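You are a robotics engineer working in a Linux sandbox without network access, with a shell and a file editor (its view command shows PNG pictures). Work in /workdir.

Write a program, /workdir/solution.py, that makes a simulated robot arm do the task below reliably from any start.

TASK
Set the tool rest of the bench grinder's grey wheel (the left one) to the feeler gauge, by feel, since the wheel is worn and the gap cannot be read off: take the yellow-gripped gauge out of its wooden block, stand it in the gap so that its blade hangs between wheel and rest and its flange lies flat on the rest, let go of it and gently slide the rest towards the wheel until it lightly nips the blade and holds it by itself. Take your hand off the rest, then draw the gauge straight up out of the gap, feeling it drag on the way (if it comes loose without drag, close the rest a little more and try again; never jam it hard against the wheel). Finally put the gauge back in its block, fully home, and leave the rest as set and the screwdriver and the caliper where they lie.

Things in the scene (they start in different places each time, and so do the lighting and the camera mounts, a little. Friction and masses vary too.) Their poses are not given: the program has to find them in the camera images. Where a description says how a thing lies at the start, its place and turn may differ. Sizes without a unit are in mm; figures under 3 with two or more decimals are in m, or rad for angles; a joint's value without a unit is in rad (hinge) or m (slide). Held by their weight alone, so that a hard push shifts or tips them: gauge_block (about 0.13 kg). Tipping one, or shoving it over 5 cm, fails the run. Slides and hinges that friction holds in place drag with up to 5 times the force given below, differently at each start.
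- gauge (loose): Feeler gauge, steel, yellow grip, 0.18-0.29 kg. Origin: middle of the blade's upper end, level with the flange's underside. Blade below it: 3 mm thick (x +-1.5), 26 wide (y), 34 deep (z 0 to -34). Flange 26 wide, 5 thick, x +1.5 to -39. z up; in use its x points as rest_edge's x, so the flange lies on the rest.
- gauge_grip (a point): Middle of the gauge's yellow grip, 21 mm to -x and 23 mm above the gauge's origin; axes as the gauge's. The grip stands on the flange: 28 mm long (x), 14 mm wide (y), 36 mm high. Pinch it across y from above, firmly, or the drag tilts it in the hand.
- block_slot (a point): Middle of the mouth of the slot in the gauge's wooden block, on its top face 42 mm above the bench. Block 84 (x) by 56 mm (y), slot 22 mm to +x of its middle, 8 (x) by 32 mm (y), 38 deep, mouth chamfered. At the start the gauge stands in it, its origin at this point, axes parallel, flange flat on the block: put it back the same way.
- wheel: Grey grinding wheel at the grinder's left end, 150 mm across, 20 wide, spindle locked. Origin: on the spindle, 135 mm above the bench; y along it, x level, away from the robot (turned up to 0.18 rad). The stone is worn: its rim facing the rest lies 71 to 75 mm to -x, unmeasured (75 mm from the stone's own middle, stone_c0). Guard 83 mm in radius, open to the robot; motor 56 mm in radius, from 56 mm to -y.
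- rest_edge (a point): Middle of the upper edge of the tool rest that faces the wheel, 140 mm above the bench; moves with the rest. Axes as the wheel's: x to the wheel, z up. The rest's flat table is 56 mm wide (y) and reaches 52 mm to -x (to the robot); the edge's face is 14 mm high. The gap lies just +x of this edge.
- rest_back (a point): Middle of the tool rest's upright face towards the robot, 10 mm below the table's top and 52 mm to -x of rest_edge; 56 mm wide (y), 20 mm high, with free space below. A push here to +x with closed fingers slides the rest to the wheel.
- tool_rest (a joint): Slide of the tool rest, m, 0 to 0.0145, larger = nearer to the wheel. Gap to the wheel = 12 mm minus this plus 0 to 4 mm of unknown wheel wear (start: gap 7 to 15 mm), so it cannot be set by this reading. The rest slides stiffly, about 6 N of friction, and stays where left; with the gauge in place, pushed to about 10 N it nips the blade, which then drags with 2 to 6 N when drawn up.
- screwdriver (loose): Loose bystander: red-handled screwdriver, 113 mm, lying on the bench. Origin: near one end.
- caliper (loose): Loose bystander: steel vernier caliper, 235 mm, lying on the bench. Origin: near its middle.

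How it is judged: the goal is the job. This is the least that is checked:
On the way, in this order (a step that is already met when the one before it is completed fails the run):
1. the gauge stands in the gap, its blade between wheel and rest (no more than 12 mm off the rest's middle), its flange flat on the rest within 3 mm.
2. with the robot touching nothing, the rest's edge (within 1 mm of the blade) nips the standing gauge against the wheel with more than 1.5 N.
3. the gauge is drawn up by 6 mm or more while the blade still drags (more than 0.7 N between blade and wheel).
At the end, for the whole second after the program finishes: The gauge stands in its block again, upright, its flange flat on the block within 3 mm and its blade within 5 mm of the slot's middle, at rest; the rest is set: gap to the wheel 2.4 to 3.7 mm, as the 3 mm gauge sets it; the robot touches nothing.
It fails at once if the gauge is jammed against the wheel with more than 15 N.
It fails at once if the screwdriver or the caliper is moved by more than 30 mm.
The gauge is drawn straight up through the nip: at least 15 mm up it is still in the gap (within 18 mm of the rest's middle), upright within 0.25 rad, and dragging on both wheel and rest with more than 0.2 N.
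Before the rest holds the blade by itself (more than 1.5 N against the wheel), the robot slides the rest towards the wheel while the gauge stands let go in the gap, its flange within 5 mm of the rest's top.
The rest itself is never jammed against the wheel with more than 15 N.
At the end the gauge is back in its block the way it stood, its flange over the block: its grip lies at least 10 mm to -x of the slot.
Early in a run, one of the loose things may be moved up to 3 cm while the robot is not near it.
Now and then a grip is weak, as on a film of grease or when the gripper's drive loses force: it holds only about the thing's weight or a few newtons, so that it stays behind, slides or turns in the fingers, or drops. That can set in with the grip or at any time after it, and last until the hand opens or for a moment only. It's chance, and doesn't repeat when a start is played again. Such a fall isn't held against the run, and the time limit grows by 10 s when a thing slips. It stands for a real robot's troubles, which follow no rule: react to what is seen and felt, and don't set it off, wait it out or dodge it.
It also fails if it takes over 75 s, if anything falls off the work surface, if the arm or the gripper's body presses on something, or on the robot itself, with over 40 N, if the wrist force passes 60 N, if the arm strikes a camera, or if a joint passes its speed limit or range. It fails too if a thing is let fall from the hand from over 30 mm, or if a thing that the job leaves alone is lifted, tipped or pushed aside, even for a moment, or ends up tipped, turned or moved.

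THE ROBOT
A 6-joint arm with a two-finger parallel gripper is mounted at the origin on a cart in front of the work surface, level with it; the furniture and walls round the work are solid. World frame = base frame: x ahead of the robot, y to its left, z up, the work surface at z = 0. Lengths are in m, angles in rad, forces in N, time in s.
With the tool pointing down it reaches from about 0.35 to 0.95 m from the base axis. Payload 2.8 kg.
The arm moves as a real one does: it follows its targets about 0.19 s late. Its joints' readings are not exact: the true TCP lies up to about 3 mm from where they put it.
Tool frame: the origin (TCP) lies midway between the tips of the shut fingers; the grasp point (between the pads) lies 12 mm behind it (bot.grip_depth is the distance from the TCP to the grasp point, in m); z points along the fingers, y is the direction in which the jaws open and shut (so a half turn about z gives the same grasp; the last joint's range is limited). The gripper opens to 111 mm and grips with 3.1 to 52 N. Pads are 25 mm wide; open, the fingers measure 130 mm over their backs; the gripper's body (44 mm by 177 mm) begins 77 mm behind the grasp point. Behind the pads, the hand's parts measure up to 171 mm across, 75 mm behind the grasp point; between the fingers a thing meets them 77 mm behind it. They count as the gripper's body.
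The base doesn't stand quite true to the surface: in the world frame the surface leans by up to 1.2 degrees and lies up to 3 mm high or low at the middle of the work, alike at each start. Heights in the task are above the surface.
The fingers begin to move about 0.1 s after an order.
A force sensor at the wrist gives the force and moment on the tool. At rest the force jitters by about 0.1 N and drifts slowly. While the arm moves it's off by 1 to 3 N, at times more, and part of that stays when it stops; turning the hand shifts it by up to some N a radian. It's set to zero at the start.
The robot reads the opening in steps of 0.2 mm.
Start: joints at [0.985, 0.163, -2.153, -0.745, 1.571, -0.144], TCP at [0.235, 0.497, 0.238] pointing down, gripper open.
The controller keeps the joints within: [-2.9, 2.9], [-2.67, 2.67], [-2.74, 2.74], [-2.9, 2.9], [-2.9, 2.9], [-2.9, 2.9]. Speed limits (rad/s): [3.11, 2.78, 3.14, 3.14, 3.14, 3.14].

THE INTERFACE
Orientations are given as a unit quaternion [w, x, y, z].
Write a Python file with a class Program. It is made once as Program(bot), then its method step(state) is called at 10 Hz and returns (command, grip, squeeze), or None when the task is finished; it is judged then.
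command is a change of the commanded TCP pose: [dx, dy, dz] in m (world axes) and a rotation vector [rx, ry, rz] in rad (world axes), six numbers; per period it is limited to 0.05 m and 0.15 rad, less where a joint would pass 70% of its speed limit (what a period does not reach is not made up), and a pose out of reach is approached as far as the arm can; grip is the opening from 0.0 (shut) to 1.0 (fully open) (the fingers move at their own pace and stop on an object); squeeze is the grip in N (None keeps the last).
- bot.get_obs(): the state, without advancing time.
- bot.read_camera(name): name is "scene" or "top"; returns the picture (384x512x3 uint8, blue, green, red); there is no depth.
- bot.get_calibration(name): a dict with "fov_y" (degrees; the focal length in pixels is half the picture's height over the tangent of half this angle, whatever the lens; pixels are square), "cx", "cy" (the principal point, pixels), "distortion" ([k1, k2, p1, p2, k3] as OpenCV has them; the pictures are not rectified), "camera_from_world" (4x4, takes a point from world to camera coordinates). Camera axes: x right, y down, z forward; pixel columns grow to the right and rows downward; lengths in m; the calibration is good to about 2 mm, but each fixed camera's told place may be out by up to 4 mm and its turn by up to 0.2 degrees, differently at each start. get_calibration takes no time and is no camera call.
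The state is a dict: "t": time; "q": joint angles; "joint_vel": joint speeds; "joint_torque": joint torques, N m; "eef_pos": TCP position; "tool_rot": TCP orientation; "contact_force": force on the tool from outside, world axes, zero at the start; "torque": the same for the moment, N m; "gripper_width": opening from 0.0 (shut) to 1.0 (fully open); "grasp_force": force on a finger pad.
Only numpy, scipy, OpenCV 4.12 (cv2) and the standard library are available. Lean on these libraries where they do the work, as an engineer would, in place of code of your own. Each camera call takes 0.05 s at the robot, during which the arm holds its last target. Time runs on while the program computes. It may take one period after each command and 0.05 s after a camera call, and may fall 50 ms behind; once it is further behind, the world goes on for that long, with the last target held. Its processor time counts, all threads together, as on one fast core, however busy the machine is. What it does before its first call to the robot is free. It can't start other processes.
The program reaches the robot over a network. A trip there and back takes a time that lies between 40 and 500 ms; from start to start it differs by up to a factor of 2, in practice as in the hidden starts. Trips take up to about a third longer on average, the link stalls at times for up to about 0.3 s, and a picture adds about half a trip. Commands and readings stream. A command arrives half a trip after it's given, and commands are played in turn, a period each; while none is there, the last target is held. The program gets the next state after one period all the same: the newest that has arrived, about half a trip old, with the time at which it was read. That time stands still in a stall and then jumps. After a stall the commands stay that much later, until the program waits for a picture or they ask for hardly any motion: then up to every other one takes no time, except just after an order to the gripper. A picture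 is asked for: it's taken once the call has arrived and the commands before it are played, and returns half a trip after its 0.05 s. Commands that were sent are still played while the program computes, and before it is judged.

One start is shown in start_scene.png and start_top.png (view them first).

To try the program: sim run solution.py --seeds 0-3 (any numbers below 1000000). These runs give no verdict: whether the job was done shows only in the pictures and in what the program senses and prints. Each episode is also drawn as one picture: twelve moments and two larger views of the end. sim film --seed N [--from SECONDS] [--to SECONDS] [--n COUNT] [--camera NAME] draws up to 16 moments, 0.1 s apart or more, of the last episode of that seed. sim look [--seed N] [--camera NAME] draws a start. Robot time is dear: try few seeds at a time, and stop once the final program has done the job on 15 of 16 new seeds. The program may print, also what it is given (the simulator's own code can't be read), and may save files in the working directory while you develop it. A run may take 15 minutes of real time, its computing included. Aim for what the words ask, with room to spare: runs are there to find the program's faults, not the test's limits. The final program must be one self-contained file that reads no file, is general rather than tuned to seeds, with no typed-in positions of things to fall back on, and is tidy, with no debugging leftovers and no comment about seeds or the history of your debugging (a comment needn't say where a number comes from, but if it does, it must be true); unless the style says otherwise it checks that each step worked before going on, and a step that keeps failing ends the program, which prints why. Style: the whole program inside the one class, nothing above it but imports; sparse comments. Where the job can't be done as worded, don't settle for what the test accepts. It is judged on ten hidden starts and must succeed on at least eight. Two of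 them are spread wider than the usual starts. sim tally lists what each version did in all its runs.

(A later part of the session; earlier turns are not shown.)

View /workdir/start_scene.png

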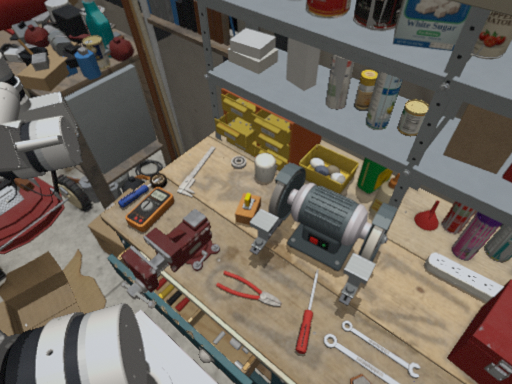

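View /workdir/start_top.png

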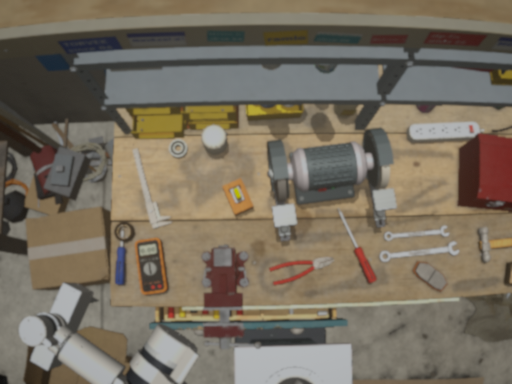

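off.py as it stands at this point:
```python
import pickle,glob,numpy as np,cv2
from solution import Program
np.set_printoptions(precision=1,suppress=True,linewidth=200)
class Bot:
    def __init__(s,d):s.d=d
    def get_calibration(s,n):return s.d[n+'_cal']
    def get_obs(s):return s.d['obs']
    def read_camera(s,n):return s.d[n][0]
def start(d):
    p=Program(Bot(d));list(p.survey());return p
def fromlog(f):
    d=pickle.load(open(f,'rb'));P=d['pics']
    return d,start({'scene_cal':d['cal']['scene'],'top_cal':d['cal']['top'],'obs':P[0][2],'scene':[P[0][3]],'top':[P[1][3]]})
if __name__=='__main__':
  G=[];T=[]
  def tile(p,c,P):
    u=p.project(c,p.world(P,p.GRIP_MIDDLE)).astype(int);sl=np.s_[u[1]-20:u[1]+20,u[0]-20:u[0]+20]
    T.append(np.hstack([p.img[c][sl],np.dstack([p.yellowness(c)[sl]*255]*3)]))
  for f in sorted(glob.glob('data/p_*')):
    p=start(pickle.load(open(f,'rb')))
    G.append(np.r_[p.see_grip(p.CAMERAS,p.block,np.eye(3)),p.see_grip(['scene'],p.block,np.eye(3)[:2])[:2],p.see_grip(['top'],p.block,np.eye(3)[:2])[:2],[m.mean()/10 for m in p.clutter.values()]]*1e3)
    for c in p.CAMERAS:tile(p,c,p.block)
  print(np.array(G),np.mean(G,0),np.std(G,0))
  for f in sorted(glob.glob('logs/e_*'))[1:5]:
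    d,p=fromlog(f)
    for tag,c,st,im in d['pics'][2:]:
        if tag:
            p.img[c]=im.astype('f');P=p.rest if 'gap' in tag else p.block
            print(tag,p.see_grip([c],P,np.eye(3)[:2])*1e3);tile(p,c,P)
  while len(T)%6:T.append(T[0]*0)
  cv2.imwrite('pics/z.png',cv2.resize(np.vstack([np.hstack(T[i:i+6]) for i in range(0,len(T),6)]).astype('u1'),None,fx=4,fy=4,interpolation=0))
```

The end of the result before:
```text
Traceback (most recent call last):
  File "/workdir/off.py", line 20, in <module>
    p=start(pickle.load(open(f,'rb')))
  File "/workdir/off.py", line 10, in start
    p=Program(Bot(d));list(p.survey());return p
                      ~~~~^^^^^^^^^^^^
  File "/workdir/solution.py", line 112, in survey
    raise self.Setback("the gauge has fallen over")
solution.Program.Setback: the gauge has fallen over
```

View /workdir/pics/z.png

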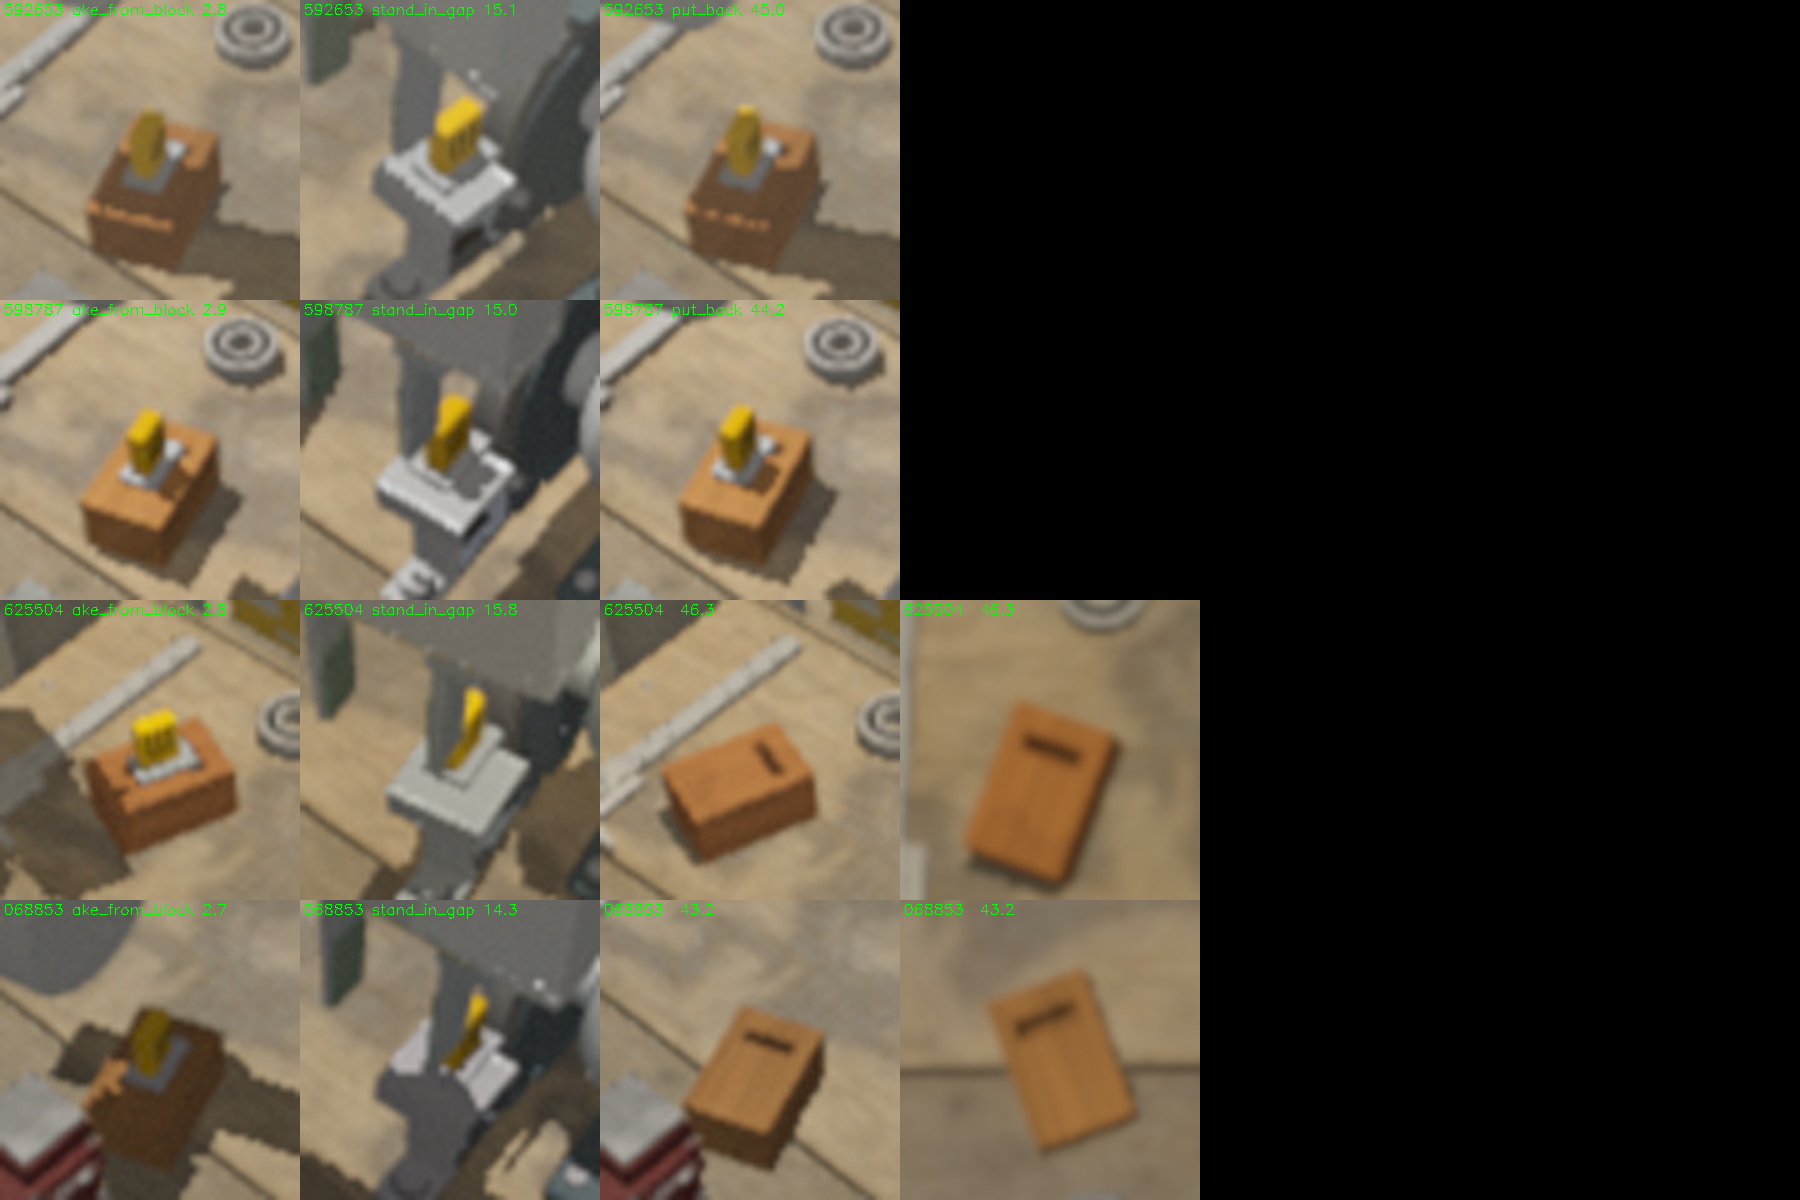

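```bash
cd /workdir; sed -i 's/    p=Program(Bot(d));list(p.survey());return p/    p=Program(Bot(d))\n    try:list(p.survey())\n    except p.Setback as e:print("!!",e)\n    return p/; s/\[m.mean()\/10 for/[m.mean()\/10 for/' off.py; python3 off.py
```

View /workdir/pics/z.png

```text
!! the gauge has fallen over
!! the gauge has fallen over
!! the gauge has fallen over
[[   0.6   -0.8    5.     4.     2.4    2.    -1.2    5.1    3.2]
 [   0.8    1.9    1.2    0.8    3.     1.1    2.1    5.1    3. ]
 [   1.3    1.     3.6    3.9    2.4    1.8    1.1    7.4    3.4]
 [   3.     0.8    0.1    2.8    1.2    3.3    0.5    6.6    3.4]
 [   0.     0.1   11.6    6.1    7.7    2.7    0.4    6.3    2.8]
 [   1.8    2.1    3.9    3.5    5.2    2.6    2.5    5.5    2.6]
 [ 257.8  252.3 -416.     5.1    8.9  185.3  149.4    6.2    1.2]
 [   0.2    0.4    8.     4.5    6.1    1.2    1.2    4.     3. ]
 [  -0.1    0.4   12.9    7.8    8.6    2.2    1.4    4.1    2.8]
 [   0.5    0.3    3.7    3.2    1.9    1.1    0.2    5.9    3.1]
 [   1.1    0.5    3.5    3.7    1.7    1.9    0.2    5.4    3.3]
 [   1.8    1.     3.7    3.6    3.9    2.8    1.3    5.5    2.8]] [ 22.4  21.7 -29.9   4.1   4.4  17.3  13.3   5.6   2.9] [ 71.   69.5 116.5   1.7   2.7  50.7  41.    0.9   0.6]
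take_from_block [0.7 0.8 0. ]
stand_in_gap [6.3 3.5 0. ]
put_back [2.9 3.8 0. ]
take_from_block [3.  1.3 0. ]
stand_in_gap [6.2 4.1 0. ]
put_back [3.8 8.  0. ]
take_from_block [0.7 2.9 0. ]
stand_in_gap [12.8  2.9  0. ]
take_from_block [1.1 1.  0. ]
stand_in_gap [10.3 -2.6  0. ]
```

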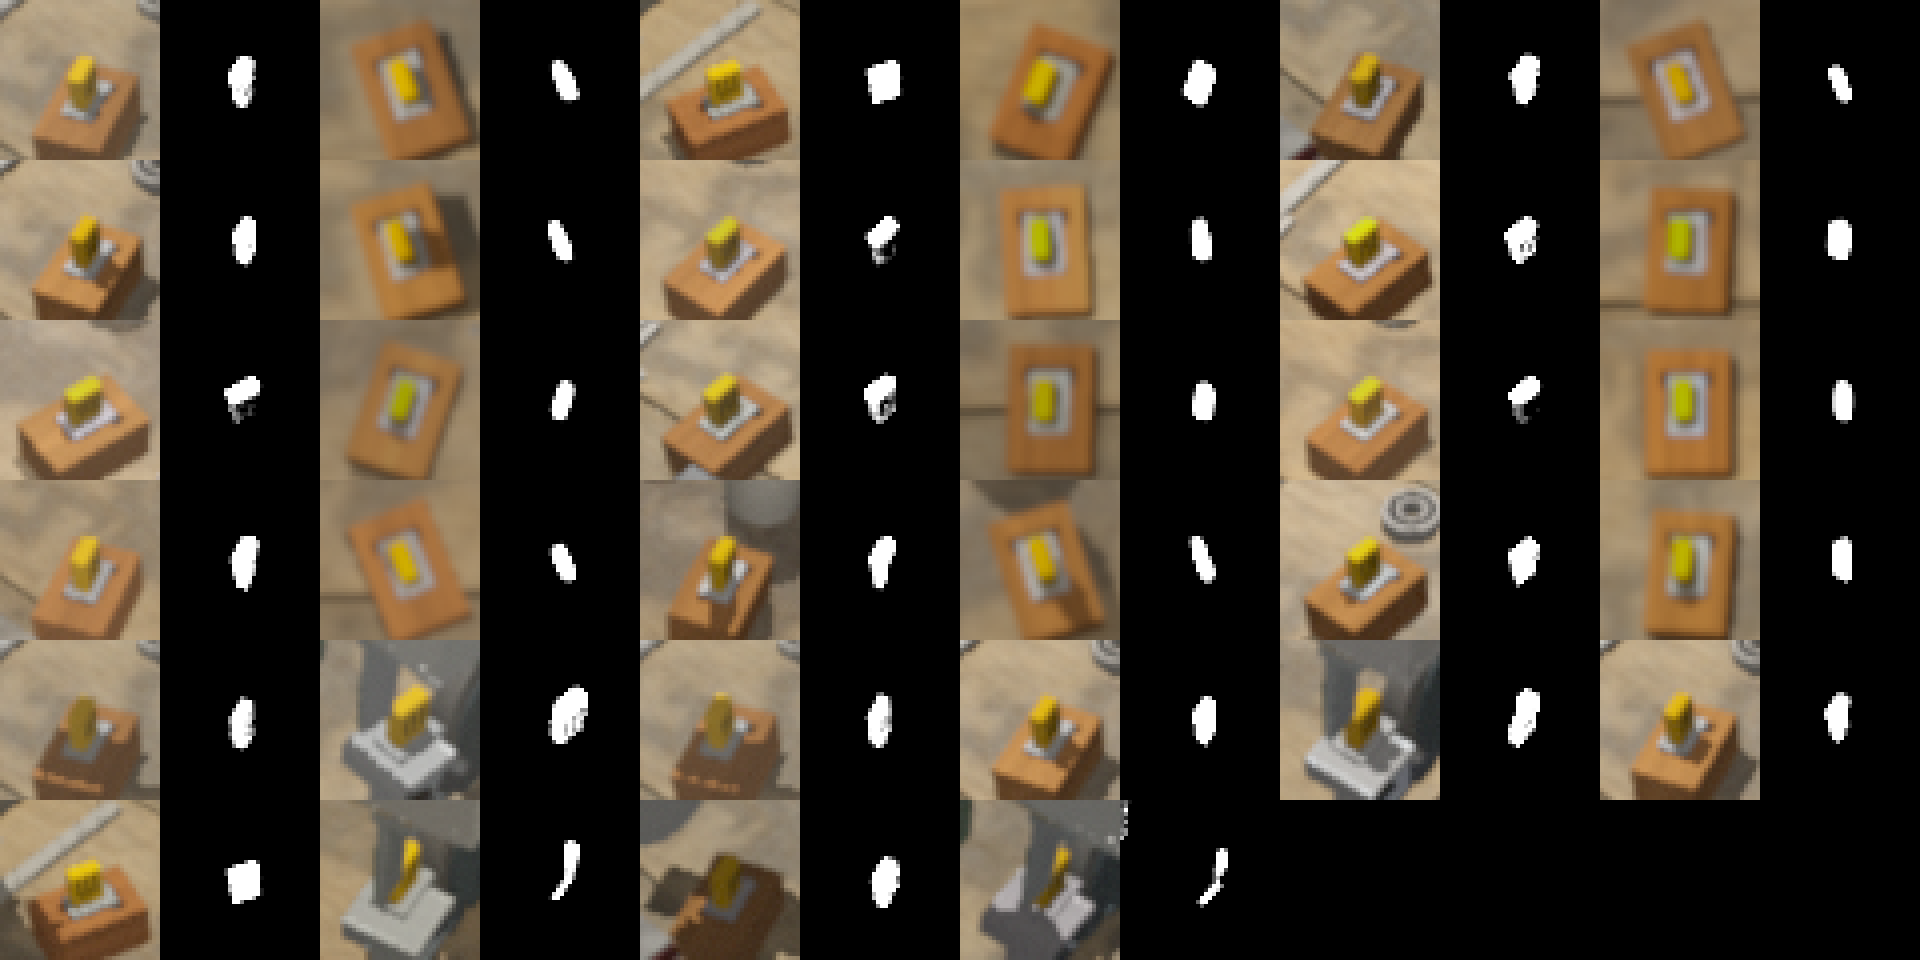

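```bash
cd /workdir; cat > t.py <<'E'
from off import *
np.set_printoptions(precision=2)
for f in sorted(glob.glob('data/p_*')):
    p=start(pickle.load(open(f,'rb')));o=[]
    for c in p.CAMERAS:
        ax=p.yellow_axis[c];ax=ax/-ax[0];im=p.img[c];r=im@ax/(im[...,1]+10)
        px=np.mgrid[:512,:384].reshape(2,-1).T;ins=p.inset(p.faces(c,p.GRIP,p.block),px).min(1).max(0)
        v=r[px[:,1],px[:,0]]
        o+=[ax,np.percentile(v[ins>.8],[10,30,90]),np.percentile(v[(ins<-15)&(ins>-30)],[50,95])]
    print(*o)
E
python3 t.py | grep -v '!!'
```

```text
[-1.    1.94 -0.95] [0.19 0.26 0.55] [0.05 0.34] [-1.    1.93 -0.94] [0.26 0.52 0.74] [0.05 0.45]
[-1.    1.76 -0.81] [0.27 0.51 0.65] [0.05 0.22] [-1.    1.77 -0.83] [0.25 0.66 0.77] [0.06 0.09]
[-1.    2.14 -1.11] [0.12 0.33 0.61] [0.07 0.4 ] [-1.    2.21 -1.16] [0.4  0.62 0.72] [0.08 0.42]
[-1.   2.1 -1.1] [0.09 0.27 0.6 ] [0.04 0.38] [-1.    2.11 -1.13] [0.22 0.52 0.67] [0.04 0.45]
[-1.    2.22 -1.17] [0.11 0.22 0.74] [0.09 0.32] [-1.    2.34 -1.3 ] [0.42 0.81 1.  ] [0.08 0.43]
[-1.    2.23 -1.17] [0.14 0.37 0.92] [0.09 0.12] [-1.    1.97 -1.  ] [0.12 0.89 0.94] [0.05 0.07]
[-1.    2.42 -1.35] [0.12 0.24 0.76] [0.07 0.29] [-1.    2.14 -1.14] [0.5  0.69 0.94] [0.04 0.07]
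[-1.    1.89 -0.93] [0.12 0.23 0.64] [0.03 0.06] [-1.    1.86 -0.9 ] [0.5  0.79 0.84] [0.03 0.06]
[-1.    2.01 -1.01] [0.12 0.21 0.73] [0.05 0.29] [-1.    2.06 -1.05] [0.46 0.91 0.98] [0.07 0.45]
[-1.    1.92 -0.92] [0.19 0.32 0.56] [0.07 0.35] [-1.    1.97 -0.96] [0.35 0.61 0.79] [0.07 0.35]
[-1.    1.89 -0.9 ] [0.27 0.52 0.7 ] [0.05 0.41] [-1.    1.94 -0.95] [0.35 0.56 0.74] [0.05 0.32]
[-1.    2.04 -1.06] [0.15 0.34 0.7 ] [0.03 0.37] [-1.    2.06 -1.09] [0.38 0.71 0.86] [0.03 0.43]
```

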